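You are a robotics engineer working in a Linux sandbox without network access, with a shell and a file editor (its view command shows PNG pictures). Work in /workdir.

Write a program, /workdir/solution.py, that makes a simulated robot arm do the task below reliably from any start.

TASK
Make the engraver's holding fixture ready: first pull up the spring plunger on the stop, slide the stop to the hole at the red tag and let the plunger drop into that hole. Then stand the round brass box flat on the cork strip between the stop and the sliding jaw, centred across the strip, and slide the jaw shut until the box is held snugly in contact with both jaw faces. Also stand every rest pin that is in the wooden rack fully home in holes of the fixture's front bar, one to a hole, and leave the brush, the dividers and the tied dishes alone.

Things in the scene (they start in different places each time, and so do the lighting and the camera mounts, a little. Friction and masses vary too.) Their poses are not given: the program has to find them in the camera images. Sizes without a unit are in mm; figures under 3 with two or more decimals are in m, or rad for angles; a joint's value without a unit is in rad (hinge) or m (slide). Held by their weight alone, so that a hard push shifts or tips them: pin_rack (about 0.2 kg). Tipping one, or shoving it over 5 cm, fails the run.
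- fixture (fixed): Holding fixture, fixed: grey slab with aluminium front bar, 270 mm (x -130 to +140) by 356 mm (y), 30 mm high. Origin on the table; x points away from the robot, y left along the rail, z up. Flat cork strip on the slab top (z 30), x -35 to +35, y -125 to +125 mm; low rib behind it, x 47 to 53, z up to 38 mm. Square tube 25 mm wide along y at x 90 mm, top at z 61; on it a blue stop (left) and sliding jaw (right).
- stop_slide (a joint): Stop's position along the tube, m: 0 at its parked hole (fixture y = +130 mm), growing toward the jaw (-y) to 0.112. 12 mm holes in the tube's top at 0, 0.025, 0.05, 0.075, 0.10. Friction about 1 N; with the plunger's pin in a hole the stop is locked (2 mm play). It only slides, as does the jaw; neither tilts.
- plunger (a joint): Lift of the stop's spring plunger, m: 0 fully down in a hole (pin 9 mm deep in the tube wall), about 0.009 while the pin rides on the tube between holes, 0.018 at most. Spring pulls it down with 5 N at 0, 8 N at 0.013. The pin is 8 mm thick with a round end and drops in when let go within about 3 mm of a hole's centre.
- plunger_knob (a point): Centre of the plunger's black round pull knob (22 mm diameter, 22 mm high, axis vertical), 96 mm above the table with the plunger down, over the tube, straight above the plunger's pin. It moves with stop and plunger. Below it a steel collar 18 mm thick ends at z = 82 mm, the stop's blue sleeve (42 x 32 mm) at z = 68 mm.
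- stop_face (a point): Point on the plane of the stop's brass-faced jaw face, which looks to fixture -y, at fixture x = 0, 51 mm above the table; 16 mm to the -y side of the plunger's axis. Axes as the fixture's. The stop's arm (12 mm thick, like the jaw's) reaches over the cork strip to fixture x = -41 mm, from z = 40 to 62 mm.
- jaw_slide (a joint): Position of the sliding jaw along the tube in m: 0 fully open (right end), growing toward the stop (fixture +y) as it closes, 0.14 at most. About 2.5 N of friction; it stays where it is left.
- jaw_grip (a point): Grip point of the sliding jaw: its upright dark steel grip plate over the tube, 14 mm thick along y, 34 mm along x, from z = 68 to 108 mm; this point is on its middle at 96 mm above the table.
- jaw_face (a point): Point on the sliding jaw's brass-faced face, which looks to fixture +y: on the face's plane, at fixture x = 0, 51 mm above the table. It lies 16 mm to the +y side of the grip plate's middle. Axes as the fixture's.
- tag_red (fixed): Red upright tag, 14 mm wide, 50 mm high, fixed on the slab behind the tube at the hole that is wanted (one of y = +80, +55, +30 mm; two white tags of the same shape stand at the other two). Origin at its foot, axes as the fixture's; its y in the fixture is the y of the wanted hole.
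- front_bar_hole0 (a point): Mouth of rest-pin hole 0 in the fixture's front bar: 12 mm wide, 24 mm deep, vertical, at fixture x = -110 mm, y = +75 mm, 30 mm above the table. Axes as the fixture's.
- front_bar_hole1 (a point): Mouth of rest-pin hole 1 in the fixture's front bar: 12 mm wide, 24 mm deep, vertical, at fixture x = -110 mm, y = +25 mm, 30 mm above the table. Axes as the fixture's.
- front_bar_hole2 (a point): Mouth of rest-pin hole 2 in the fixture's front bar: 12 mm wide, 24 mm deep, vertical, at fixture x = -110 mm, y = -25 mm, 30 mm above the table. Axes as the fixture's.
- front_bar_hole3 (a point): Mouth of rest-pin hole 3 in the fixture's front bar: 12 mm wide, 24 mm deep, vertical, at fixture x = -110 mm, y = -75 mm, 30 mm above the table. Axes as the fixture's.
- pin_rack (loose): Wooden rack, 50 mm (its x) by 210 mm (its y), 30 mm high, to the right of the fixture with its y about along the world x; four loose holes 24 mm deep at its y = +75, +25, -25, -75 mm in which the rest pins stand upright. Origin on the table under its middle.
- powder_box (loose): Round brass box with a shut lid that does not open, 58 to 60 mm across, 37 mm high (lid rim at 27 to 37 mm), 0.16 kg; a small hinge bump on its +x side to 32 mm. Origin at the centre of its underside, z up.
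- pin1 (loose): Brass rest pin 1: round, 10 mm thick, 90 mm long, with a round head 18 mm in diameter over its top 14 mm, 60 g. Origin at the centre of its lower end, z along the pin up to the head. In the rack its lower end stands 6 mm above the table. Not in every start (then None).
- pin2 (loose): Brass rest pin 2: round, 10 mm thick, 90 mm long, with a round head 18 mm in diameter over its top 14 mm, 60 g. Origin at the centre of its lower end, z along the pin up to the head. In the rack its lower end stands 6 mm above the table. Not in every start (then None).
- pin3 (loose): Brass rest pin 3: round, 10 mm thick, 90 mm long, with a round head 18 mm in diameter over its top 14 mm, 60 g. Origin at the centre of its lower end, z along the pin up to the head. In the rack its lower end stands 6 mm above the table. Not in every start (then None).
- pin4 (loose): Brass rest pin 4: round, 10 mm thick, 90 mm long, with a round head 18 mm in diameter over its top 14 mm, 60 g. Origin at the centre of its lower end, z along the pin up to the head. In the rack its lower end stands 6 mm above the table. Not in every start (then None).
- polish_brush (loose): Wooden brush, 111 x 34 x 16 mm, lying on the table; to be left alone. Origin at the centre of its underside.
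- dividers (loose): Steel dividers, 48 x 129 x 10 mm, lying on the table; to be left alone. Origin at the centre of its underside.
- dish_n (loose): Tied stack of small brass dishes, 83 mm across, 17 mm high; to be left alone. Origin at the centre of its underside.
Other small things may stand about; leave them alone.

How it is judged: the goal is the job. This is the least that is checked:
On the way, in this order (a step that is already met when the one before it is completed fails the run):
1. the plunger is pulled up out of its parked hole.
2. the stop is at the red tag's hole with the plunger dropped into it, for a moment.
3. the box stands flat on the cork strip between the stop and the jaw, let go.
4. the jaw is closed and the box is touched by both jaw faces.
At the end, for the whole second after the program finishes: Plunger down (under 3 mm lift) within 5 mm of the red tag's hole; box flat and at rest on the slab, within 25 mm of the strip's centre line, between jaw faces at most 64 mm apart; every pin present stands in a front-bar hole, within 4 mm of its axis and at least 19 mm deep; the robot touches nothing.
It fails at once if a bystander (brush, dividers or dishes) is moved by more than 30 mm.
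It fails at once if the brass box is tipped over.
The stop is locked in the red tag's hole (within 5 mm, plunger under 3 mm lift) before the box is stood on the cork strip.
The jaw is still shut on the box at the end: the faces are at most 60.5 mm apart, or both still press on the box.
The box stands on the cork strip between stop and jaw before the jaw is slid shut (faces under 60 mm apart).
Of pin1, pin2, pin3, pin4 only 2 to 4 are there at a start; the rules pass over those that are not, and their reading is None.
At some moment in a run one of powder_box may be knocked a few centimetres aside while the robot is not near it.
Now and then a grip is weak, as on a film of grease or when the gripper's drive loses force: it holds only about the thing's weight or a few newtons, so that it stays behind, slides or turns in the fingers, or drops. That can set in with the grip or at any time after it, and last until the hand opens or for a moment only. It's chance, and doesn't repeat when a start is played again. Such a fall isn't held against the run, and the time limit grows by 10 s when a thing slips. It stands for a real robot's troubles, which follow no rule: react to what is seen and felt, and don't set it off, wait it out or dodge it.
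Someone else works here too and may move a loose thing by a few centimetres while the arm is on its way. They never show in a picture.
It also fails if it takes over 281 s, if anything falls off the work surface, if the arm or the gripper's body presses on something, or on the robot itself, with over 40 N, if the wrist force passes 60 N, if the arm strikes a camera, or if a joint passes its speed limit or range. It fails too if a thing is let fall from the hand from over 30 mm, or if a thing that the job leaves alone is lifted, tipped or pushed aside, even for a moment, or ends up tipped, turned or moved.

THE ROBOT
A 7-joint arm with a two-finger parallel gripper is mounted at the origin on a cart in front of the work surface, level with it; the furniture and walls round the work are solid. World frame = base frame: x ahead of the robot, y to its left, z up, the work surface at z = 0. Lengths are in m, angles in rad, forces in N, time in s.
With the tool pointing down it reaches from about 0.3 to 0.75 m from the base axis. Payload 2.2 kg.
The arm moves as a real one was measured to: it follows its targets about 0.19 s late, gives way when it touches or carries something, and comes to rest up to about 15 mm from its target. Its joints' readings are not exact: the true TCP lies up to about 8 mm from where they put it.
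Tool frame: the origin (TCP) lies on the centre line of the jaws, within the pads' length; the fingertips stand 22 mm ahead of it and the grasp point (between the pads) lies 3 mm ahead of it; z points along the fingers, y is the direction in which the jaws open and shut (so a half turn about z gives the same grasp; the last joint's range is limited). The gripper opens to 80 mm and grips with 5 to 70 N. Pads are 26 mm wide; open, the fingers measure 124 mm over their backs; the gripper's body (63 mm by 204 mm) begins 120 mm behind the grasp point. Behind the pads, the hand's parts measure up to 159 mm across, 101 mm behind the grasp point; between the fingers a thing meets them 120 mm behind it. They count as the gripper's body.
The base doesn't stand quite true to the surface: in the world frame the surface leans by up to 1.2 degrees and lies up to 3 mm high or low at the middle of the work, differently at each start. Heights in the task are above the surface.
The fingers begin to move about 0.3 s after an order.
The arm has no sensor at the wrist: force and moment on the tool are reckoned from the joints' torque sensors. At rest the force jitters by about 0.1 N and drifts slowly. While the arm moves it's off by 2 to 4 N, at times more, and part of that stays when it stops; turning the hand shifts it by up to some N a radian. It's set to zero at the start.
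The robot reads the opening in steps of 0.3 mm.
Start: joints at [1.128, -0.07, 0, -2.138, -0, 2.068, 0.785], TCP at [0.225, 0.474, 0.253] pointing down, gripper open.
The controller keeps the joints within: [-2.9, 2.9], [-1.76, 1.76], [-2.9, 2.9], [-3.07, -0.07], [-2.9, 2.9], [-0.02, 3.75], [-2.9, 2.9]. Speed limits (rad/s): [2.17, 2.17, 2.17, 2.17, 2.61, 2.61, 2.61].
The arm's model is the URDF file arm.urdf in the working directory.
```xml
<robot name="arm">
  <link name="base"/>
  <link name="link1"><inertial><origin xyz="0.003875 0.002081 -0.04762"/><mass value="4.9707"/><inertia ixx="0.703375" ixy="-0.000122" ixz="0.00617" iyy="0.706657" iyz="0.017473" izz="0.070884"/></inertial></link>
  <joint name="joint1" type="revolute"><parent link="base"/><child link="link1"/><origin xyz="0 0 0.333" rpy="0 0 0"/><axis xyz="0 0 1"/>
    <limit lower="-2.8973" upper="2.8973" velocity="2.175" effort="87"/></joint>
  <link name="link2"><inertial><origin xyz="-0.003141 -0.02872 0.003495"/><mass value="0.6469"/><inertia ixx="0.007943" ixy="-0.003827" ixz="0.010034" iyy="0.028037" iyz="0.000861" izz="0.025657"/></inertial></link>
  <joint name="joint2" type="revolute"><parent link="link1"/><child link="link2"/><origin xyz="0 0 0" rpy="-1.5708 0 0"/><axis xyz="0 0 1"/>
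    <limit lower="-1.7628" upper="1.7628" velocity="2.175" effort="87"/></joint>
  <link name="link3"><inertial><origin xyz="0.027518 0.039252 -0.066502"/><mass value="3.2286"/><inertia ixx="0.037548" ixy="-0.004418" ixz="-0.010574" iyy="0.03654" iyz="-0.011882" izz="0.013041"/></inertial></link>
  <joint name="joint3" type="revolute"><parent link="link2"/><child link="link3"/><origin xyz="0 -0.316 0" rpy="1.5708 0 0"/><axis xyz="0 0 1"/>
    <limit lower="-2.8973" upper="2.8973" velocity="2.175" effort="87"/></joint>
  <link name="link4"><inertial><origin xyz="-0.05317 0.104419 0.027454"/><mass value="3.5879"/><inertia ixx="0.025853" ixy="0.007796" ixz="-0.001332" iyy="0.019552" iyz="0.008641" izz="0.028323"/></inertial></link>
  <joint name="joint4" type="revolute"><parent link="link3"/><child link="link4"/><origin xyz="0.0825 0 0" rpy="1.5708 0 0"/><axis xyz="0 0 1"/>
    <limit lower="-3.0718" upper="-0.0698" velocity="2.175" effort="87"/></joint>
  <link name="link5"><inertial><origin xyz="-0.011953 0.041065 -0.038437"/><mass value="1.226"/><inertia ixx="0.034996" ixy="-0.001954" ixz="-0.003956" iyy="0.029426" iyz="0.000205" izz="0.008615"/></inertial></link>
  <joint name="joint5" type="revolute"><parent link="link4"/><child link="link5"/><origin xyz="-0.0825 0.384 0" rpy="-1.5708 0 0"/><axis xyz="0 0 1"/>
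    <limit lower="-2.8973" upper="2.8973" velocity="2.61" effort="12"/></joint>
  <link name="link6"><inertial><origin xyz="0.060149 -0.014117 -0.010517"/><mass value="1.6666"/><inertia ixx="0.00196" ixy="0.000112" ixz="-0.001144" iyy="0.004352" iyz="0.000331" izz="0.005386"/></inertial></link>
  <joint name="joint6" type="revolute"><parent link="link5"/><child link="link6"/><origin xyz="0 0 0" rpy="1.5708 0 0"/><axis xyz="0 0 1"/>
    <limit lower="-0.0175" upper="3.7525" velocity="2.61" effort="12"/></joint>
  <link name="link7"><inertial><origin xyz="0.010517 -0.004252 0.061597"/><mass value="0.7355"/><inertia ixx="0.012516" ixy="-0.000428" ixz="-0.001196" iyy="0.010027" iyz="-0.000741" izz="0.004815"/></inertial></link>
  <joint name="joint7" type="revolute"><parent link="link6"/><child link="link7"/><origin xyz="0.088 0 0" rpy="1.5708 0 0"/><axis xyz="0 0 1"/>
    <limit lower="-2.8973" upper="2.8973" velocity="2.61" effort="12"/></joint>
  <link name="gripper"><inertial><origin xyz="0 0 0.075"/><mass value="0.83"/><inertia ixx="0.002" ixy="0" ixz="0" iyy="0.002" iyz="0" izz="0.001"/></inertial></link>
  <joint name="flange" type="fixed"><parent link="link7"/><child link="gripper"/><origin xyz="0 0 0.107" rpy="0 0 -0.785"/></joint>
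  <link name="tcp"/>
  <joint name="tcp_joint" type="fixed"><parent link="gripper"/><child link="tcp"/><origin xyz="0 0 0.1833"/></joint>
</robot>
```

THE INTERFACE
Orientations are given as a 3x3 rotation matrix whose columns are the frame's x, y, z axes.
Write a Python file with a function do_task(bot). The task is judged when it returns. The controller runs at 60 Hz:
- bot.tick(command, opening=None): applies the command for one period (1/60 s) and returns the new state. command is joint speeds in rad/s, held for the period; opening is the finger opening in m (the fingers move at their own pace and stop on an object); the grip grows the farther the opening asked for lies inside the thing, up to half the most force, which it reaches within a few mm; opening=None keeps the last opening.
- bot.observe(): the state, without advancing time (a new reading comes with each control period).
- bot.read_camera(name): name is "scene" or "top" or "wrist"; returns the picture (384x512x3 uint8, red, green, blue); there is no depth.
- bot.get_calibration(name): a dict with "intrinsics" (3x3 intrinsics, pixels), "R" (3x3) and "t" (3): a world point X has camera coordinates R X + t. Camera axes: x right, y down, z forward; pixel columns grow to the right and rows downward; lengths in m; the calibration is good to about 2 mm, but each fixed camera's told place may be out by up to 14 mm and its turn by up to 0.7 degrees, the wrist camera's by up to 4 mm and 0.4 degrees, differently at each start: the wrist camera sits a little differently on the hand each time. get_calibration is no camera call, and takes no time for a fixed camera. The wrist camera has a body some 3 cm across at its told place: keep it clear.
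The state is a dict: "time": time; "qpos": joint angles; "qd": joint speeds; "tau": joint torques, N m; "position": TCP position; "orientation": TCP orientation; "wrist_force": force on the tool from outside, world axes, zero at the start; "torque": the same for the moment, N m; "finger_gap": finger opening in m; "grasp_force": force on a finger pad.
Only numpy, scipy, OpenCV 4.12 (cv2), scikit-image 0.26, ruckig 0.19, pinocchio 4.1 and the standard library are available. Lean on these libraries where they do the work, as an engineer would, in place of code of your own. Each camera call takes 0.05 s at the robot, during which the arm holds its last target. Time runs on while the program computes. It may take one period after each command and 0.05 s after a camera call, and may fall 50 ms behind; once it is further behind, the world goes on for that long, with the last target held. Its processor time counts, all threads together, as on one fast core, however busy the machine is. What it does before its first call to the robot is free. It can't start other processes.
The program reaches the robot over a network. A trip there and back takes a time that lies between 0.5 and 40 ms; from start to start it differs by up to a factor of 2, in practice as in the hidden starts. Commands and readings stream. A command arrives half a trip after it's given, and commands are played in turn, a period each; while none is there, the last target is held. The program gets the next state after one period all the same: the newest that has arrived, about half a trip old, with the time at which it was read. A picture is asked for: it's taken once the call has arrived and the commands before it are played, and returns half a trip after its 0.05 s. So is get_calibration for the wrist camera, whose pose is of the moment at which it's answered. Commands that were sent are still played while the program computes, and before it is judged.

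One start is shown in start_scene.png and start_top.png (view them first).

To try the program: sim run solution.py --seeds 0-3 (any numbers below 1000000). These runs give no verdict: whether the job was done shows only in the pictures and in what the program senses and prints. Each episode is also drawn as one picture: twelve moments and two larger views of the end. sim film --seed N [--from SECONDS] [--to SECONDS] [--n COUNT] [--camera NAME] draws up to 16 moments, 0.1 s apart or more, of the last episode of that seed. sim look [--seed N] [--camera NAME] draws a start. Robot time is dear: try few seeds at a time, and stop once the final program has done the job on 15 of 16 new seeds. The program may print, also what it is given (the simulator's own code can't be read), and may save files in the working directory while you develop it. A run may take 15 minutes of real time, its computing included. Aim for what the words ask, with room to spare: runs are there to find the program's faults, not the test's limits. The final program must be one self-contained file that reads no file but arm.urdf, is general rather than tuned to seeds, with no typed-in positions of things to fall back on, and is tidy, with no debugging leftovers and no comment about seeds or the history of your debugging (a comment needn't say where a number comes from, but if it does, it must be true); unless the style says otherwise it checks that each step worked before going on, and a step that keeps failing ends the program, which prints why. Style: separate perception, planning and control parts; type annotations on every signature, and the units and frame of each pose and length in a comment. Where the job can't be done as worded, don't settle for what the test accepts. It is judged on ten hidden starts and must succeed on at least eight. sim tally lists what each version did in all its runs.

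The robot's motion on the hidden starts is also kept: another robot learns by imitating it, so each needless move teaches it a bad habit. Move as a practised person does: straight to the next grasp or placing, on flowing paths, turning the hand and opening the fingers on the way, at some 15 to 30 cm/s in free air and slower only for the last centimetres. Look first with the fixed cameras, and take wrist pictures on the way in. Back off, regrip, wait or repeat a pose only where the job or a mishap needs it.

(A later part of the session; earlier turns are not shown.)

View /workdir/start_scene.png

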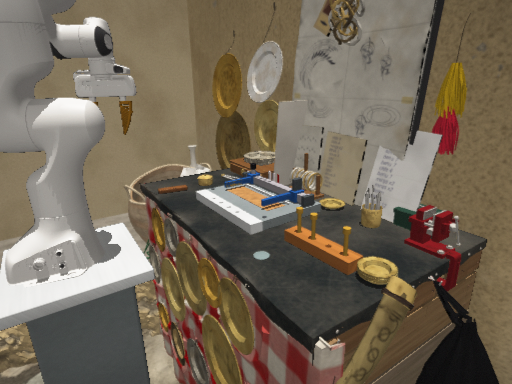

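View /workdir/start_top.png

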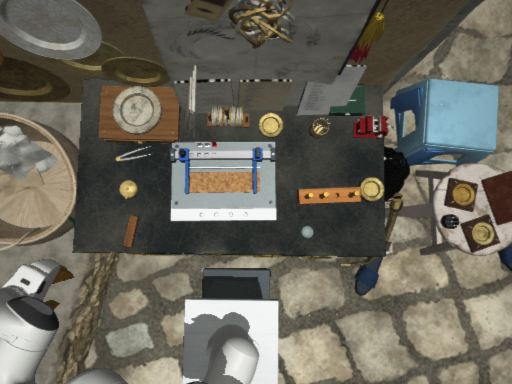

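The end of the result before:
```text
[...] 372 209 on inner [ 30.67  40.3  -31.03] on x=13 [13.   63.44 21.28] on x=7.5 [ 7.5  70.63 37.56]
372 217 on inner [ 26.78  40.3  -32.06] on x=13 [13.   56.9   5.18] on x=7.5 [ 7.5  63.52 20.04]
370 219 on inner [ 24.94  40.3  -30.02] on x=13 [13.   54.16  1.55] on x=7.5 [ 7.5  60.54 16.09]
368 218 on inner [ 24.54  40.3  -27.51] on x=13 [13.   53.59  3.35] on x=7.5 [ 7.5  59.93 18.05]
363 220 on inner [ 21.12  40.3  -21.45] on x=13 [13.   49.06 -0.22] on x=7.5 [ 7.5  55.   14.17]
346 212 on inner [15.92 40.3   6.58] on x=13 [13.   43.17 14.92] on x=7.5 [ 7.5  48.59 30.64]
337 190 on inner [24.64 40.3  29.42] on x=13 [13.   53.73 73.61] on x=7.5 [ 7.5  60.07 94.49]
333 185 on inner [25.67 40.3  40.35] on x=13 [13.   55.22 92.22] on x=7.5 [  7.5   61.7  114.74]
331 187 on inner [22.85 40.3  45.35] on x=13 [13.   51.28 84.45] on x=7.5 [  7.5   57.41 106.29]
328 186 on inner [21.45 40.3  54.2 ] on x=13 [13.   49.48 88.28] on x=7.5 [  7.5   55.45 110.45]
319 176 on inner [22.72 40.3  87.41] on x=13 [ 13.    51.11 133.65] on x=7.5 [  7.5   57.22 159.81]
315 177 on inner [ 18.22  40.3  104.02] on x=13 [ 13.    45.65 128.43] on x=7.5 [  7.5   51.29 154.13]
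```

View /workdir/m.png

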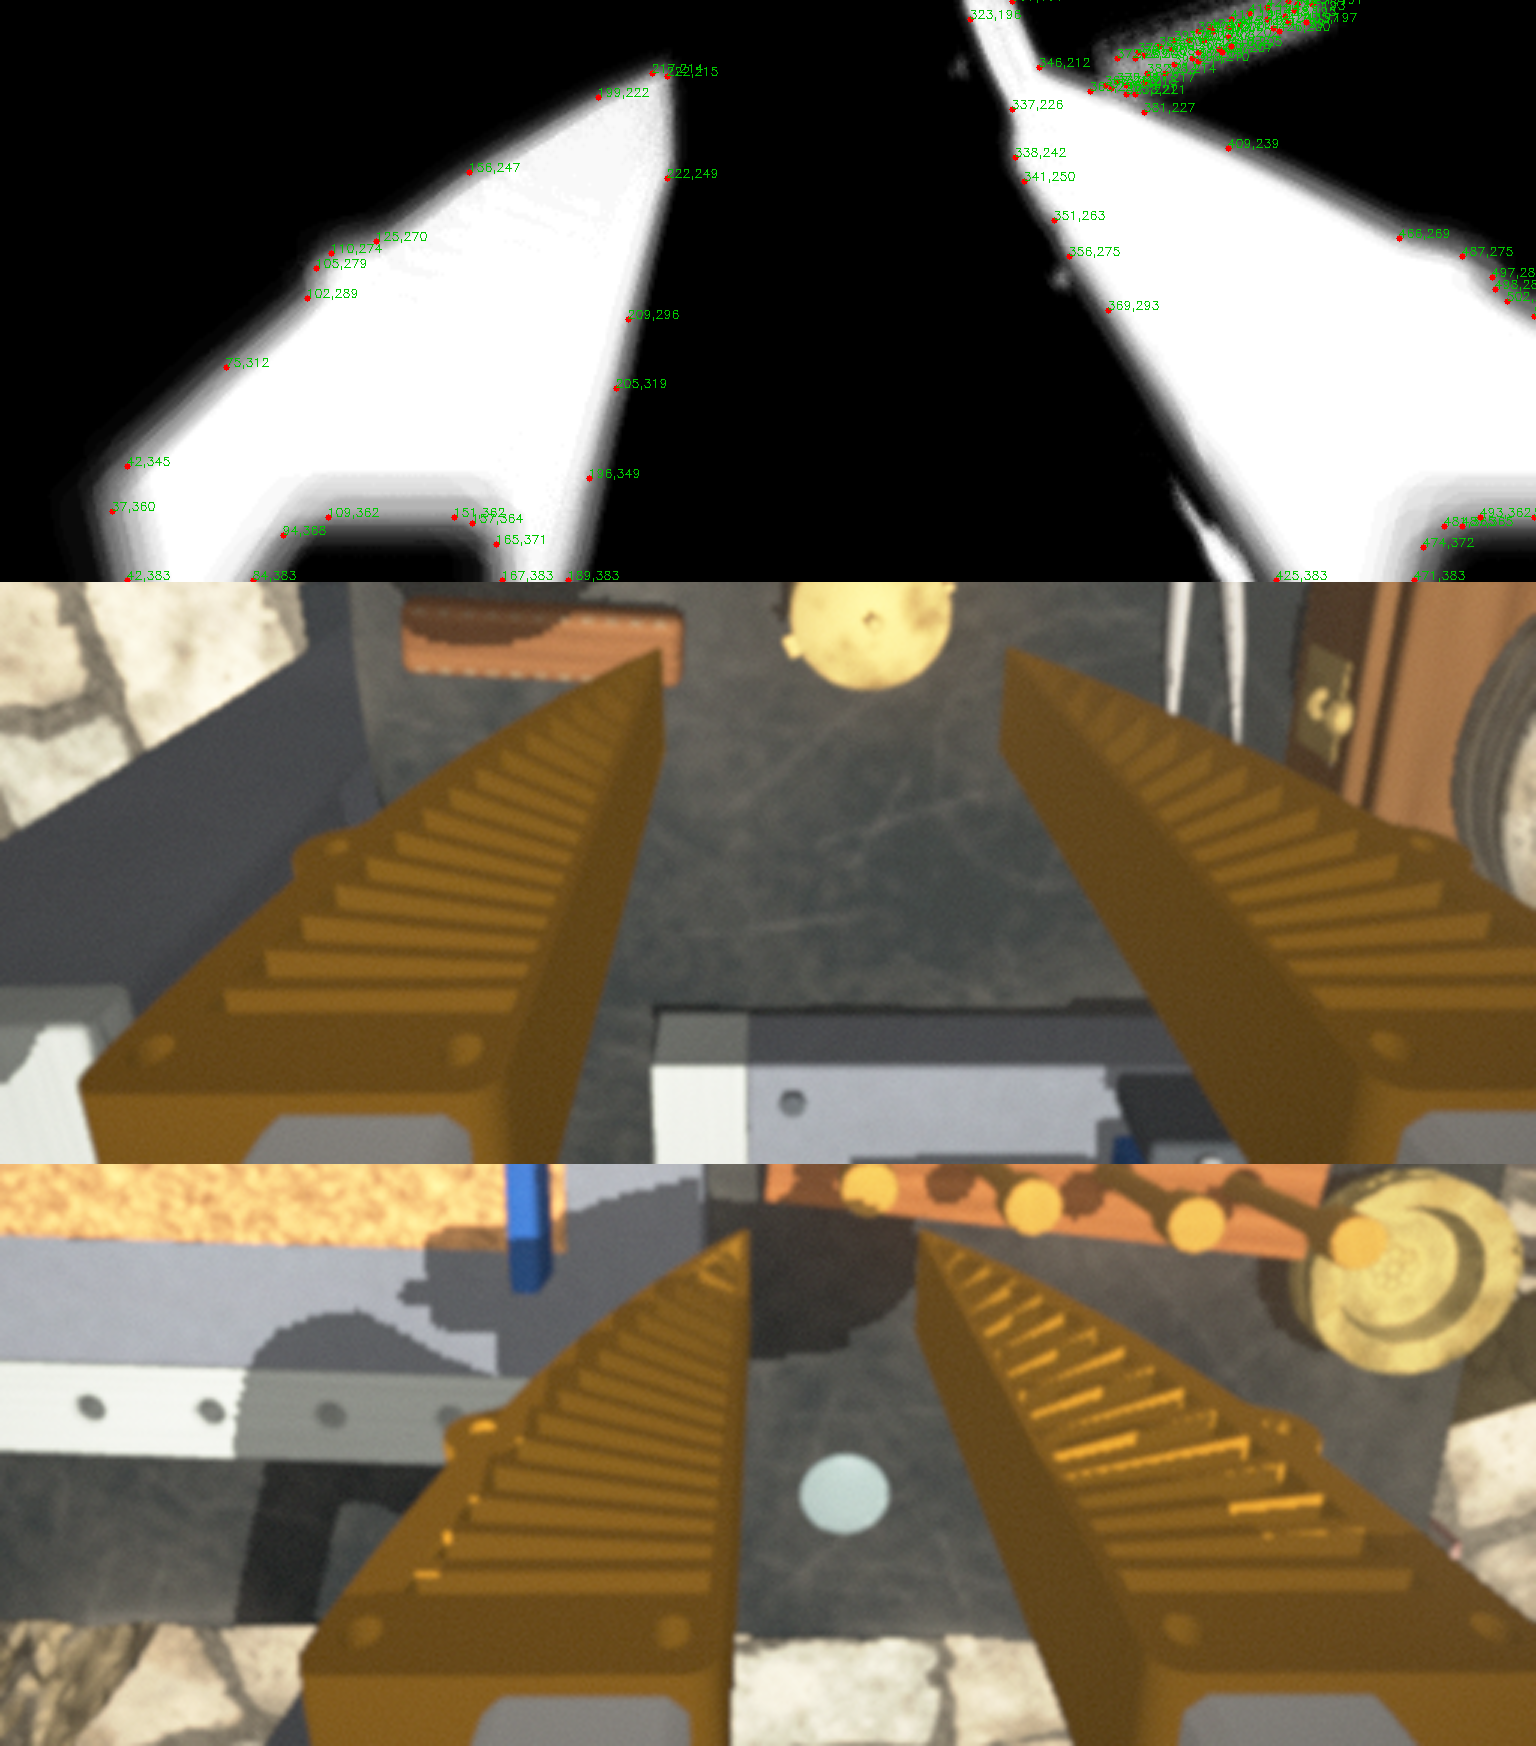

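```bash
cd /workdir; cat > dev/fing2.py <<'E'
import pickle,cv2,numpy as np
from scipy.optimize import least_squares
from scipy.spatial.transform import Rotation as Ro
np.set_printoptions(precision=2,suppress=True,linewidth=170)
d=pickle.load(open('data/cal0.pkl','rb')); s=d['s']; c=d['wrist'][1]; K=c['intrinsics']
Rc=s['orientation'].T@c['R'].T; pc=s['orientation'].T@(-c['R'].T@c['t']-s['position'])*1e3
log,pics=pickle.load(open('data/ex1.pkl','rb'))
data=[(cv2.imread(f'data/look/w{i}.png')[...,::-1].astype('f4'),80.6,i) for i in range(48)]
data+=[(p[1].astype('f4'),p[3]['finger_gap']*1e3,1) for p in pics if p[0] not in('top','scene') and p[3]['finger_gap']>.01]
# vertices (x, beyond inner face, z); finger on the left when walking in this order for the -y finger
V0=np.array([[-13,0,-85],[-10,0,17],[10,0,17],[13,13,-4],[13,27,-37],[13,33,-56],[13,37.5,-80],[13,38,-100],[5,38,-104],[13,17,-104.5],[13,6,-104.5]],float)
SEG=[(0,1,14),(1,2,5),(2,3,5),(3,4,6),(4,5,4),(6,7,5),(7,8,3),(9,10,4)]
def model(V,gap,cam):
    A=[];B=[]
    for sg in(-1,1):
        W=V*[1,sg,1]+[0,sg*gap/2,0]
        for a,b,n in SEG:
            u=np.linspace(.15,.85,n)[:,None]; p=W[a]+u*(W[b]-W[a]); A.append(p); B.append(p-sg*(W[b]-W[a])*.01*(1 if a!=9 else -1))
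    R=Ro.from_rotvec(np.radians(cam[3:])).as_matrix()@Rc
    pr=lambda P:(lambda h:h[:,:2]/h[:,2:])((np.vstack(P)-pc-cam[:3])@R@K.T)
    a,b=pr(A),pr(B); t=b-a; t/=np.linalg.norm(t,axis=1)[:,None]
    return a,np.c_[t[:,1],-t[:,0]]
def meas(im,a,n,h):
    s=np.arange(-h-1,h+2); g=(a[:,None]+s[None,:,None]*n[:,None]).astype('f4')
    c=cv2.remap(im,g[...,0],g[...,1],cv2.INTER_LINEAR,borderMode=cv2.BORDER_REPLICATE); f=c@np.array([1,0,-2.2]); D=(f[:,2:]-f[:,:-2])/2
    k=np.argmax(D[:,1:-1],1)+1; i=np.arange(len(a)); l,m,r=D[i,k-1],D[i,k],D[i,k+1]
    o=k-h+np.clip(.5*(l-r)/np.minimum(l-2*m+r,-1e-6),-1,1)
    ok=(m>8)&(a[:,0]>3)&(a[:,0]<508)&(a[:,1]<380)
    return a+o[:,None]*n,ok
cams=np.zeros((48,6)); V=V0.copy(); sig=np.array([2.3]*3+[.23]*3)
for it,h in enumerate((16,12,8,4,3,3)):
    M=[]
    for im,gap,i in data:
        a,n=model(V,gap,cams[i]); p,ok=meas(im,a,n,h); M.append((p,n,ok))
    def res1(V,cam,k): a,_=model(V,data[k][1],cam); p,n,ok=M[k]; return ((a-p)*n).sum(1)*ok/0.5
    nv=V.size
    for gn in range(5):
        H=np.zeros((nv+288,)*2); g=np.zeros(nv+288); rr=[]
        for k,(im,gap,i) in enumerate(data):
            r=res1(V,cams[i],k); w=1/(1+(r/max(1,h/3))**2); rr.append(r[M[k][2]]*.5)
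            J=np.array([(res1(V+.01*e.reshape(-1,3),cams[i],k)-r)/.01 for e in np.eye(nv)]+[(res1(V,cams[i]+.01*e,k)-r)/.01 for e in np.eye(6)]).T
            ix=np.r_[:nv,nv+6*i:nv+6*i+6]; H[np.ix_(ix,ix)]+=J.T@(J*w[:,None]); g[ix]+=J.T@(w*r)
        sv=np.full(V.shape,4.); sv[:2,1]=.01
        pw=np.r_[1/sv.ravel()**2,np.tile(1/sig**2,48)]
        # the mount errors average to zero
        Sm=np.c_[np.zeros((6,nv)),np.tile(np.diag(1/sig),48)]/48*60; x=np.r_[(V-V0).ravel(),cams.ravel()]
        dx=-np.linalg.solve(H+np.diag(pw)+Sm.T@Sm,g+pw*x+Sm.T@Sm@x); V=V+dx[:nv].reshape(-1,3); cams=cams+dx[nv:].reshape(-1,6)
    print(h,np.median(abs(np.concatenate(rr))))
print(V); print(cams.mean(0),cams.std(0),abs(cams).max(0),np.linalg.norm(cams[:,:3],axis=1).max()); print(cams[:8])
o=[]
for k in (0,20,48,51):
    im,gap,i=data[k]; z=cv2.resize(im[190:,:,::-1].astype('u1'),None,fx=3,fy=3,interpolation=cv2.INTER_CUBIC); a,n=model(V,gap,cams[i])
    for p,q in zip(a,n): p=(p+.5-[0,190])*3; cv2.line(z,tuple(p.astype(int)),tuple((p+q*6).astype(int)),(0,255,0))
    o.append(z)
cv2.imwrite('m.png',np.vstack(o))
E
time python dev/fing2.py
```

View /workdir/m.png

```text
16 0.3618174839821767
12 0.30920081762703644
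8 0.24741128470940765
4 0.20796563038406193
3 0.18873939516368576
3 0.19258224728249063
[[ -12.99    0.01  -85.12]
 [ -12.62    0.     19.91]
 [   4.41    2.91   45.19]
 [  14.36    5.17    7.76]
 [  13.27   23.52  -25.71]
 [  13.42   32.33  -55.67]
 [  12.11   38.21  -79.76]
 [  13.19   39.01 -100.62]
 [   3.72   37.58 -102.83]
 [  14.9    17.25 -104.1 ]
 [  15.78    6.37 -105.09]]
[ 0.    0.44 -0.   -0.01 -0.   -0.  ] [1.82 1.39 1.68 0.14 0.16 0.13] [3.52 3.39 3.46 0.28 0.36 0.34] 4.359128622098416
[[ 1.69 -1.18  0.53 -0.18  0.11  0.2 ]
 [ 1.12  3.11  0.32 -0.01 -0.02  0.14]
 [ 2.62  0.03 -0.99  0.15  0.01 -0.06]
 [-0.7  -0.19  1.28 -0.15  0.11  0.05]
 [-1.27 -0.11 -3.32 -0.16  0.09  0.11]
 [-3.06 -0.95 -2.   -0.    0.04 -0.17]
 [-0.3  -0.95  2.39 -0.03  0.13  0.11]
 [-0.69  1.34  1.66 -0.03  0.16  0.12]]

real	0m40.781s
user	0m49.160s
sys	0m0.740s
```

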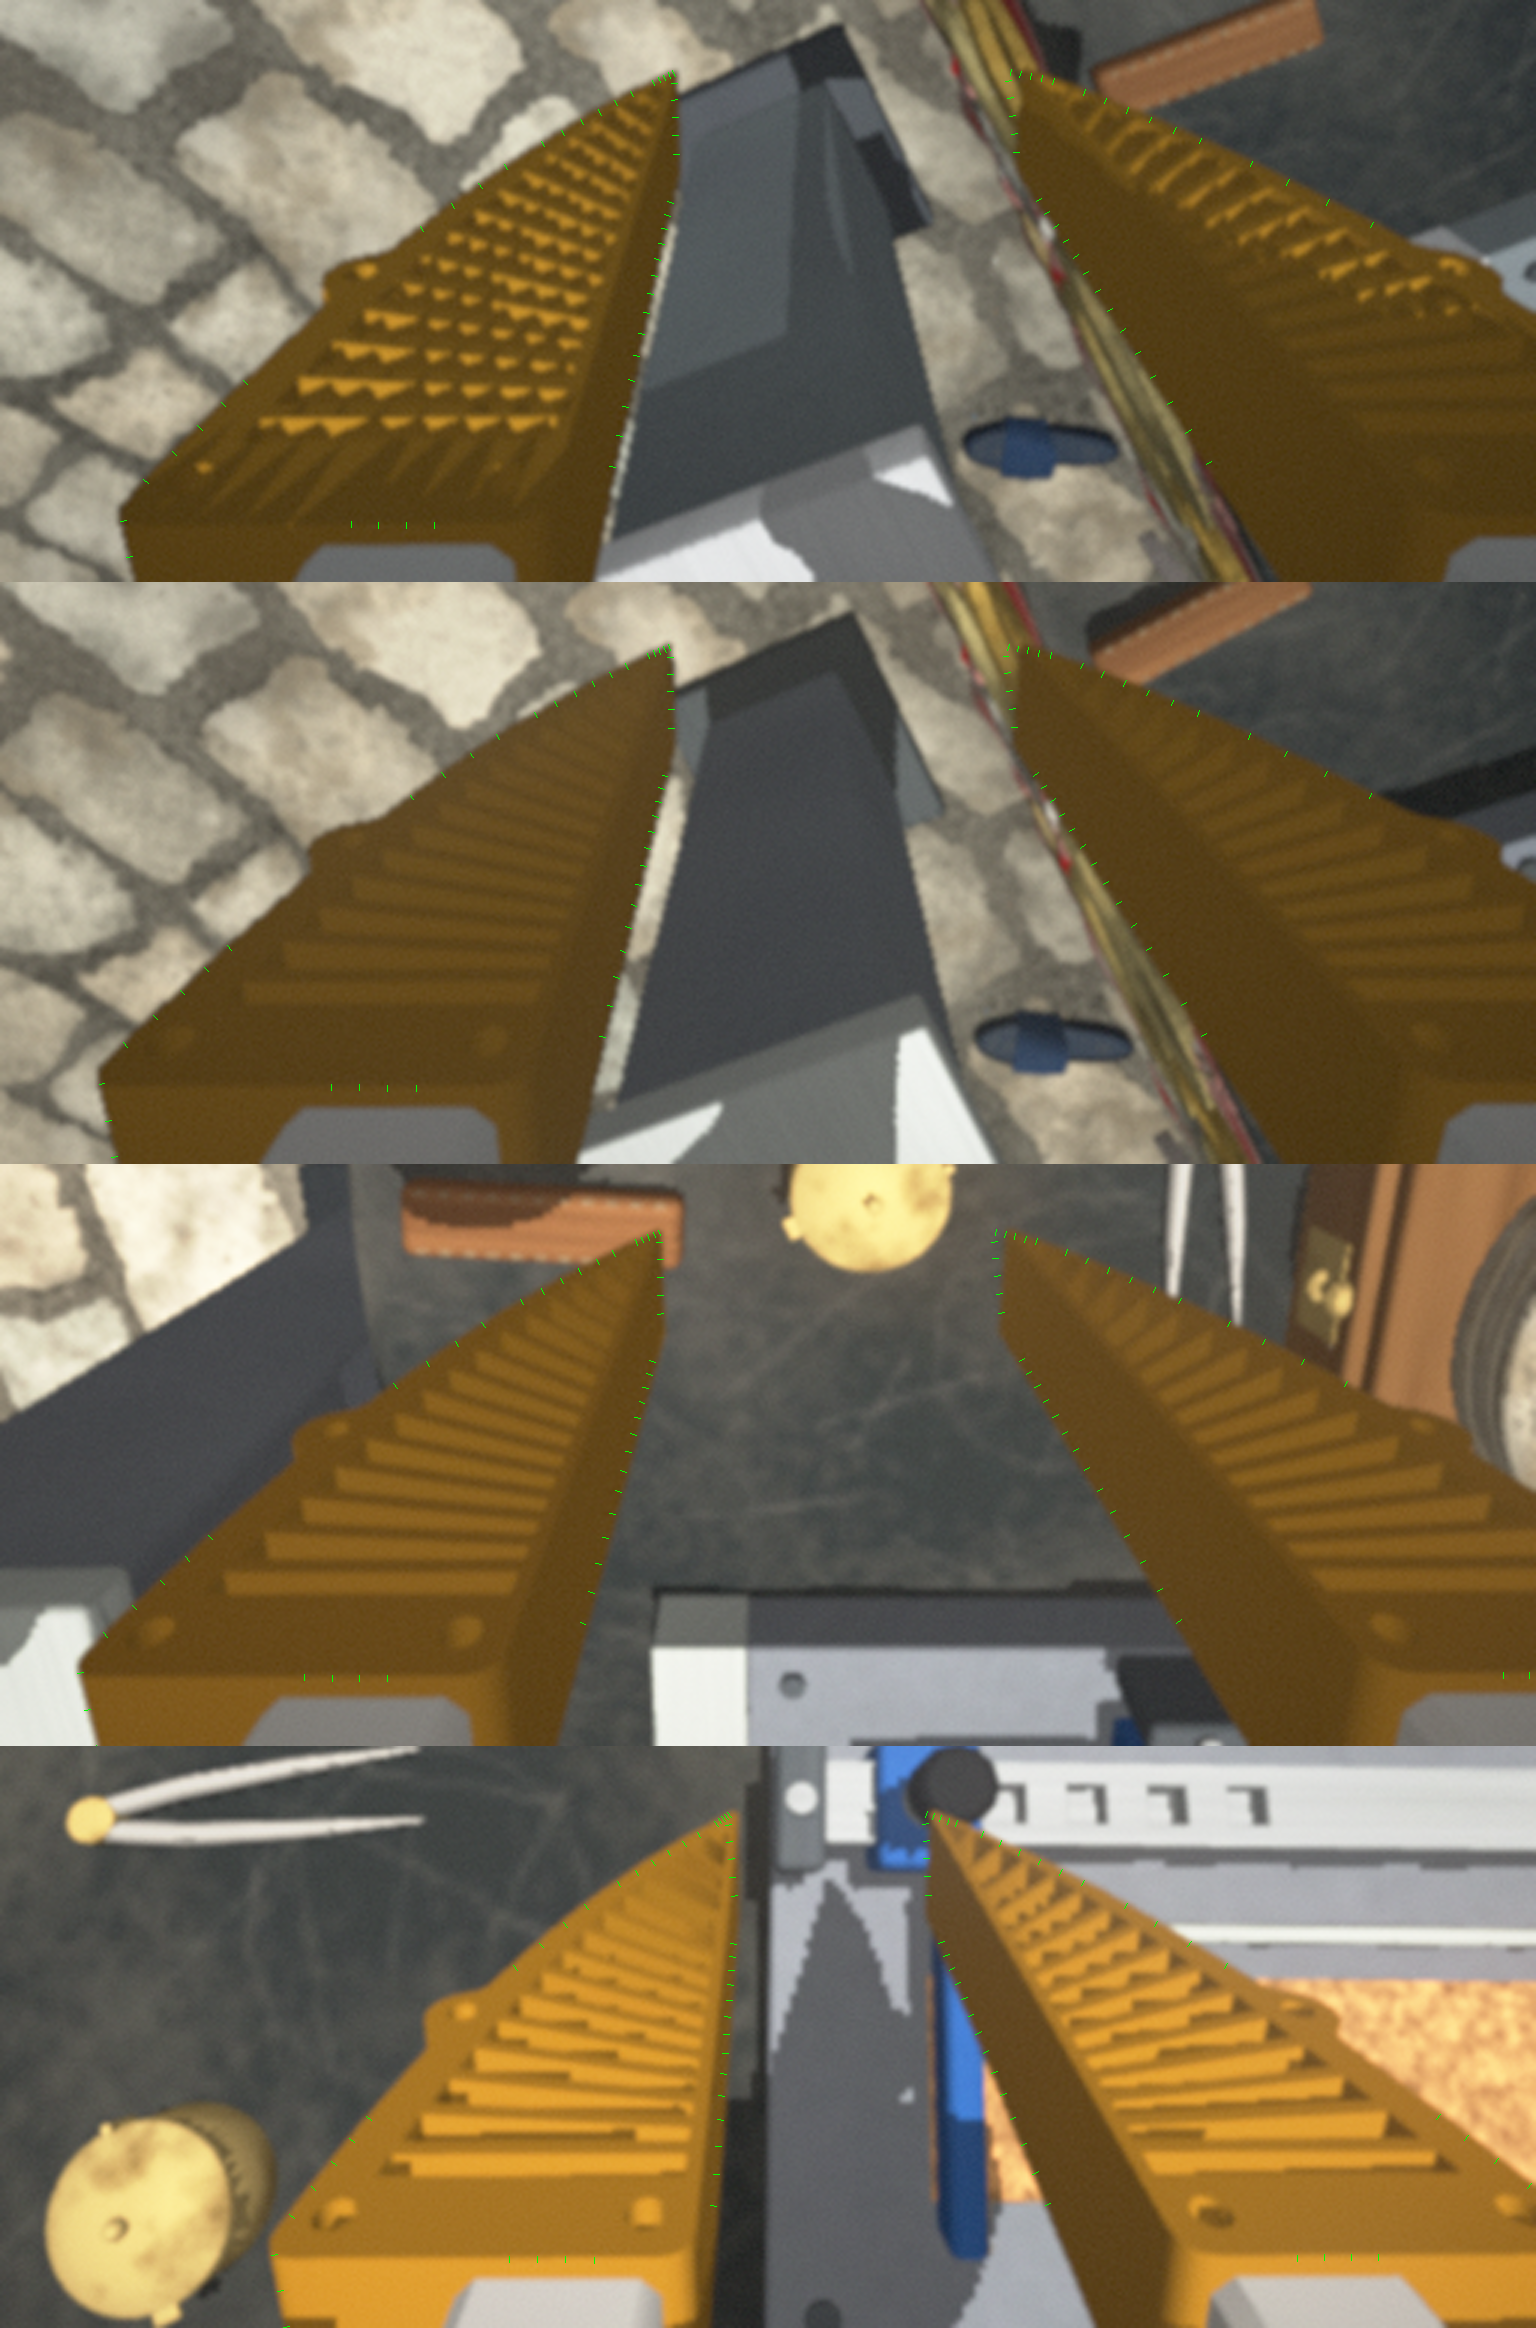

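```bash
cd /workdir; python - <<'E'
s=open('dev/fing2.py').read()
s=s.replace("V0=np.array([[-13,0,-85],[-10,0,17],[10,0,17],[13,13,-4],[13,27,-37],[13,33,-56],[13,37.5,-80],[13,38,-100],[5,38,-104],[13,17,-104.5],[13,6,-104.5]],float)",
"V0=np.array([[-13,0,-85],[-13,0,22],[13,0,22],[13,11,-2],[13,23.5,-28],[13,32.3,-56],[13,37.5,-80],[13,39,-100.6],[4,38.5,-102],[9,18,-101.5],[9,7,-101.5],[13,.7,22]],float)")
s=s.replace("(2,3,5)","(11,3,5)").replace("*(1 if a!=9 else -1)","")
s=s.replace("sv[:2,1]=.01","sv[:3,1]=.01; sv[[0,1,2,3,4,5,6,7,11],0]=.02; sv[[1,2,11],2]=.05; sv[[0,3,4,5,6],2]=.01; sv[8,0]=.01; sv[9:11,1]=.01")
s=s.replace("print(V);","print(V); i=nv+12; print('post',np.sqrt(np.diag(np.linalg.inv(H[i:i+6,i:i+6]+np.diag(1/sig**2)))));")
s=s.replace("for k in (0,20,48,51)","for k in (0,48)")
open('dev/fing2.py','w').write(s)
E
python dev/fing2.py
```

View /workdir/m.png

```text
16 0.3143513910968696
12 0.23676432021858304
8 0.1993937632883735
4 0.1827664884599531
3 0.17635193866755544
3 0.17449042782430535
[[ -13.01    0.01  -85.  ]
 [ -12.99    0.03   21.93]
 [  13.      0.02   21.92]
 [  13.01   12.87   -2.  ]
 [  13.01   24.48  -28.  ]
 [  13.     32.91  -56.  ]
 [  13.     37.2   -80.  ]
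 [  13.     39.1  -100.43]
 [   4.     38.66 -100.89]
 [  11.01   18.   -102.6 ]
 [  10.87    7.   -102.5 ]
 [  13.     -0.82   22.  ]]
post [0.18 0.33 0.12 0.08 0.07 0.09]
[-0.11  0.43  0.09 -0.01 -0.    0.  ] [1.81 1.4  1.68 0.14 0.16 0.13] [3.61 3.33 3.36 0.3  0.35 0.33] 4.44471286263624
[[ 1.6  -1.24  0.82 -0.2   0.08  0.2 ]
 [ 1.07  3.07  0.54 -0.02 -0.06  0.13]
 [ 2.5  -0.02 -0.8   0.15  0.01 -0.06]
 [-0.81 -0.15  1.36 -0.12  0.11  0.05]
 [-1.4  -0.1  -3.32 -0.16  0.11  0.13]
 [-3.09 -0.87 -1.88  0.02 -0.   -0.14]
 [-0.48 -1.15  2.51 -0.13  0.16  0.12]
 [-0.86  1.39  0.49 -0.03  0.28  0.17]]
```

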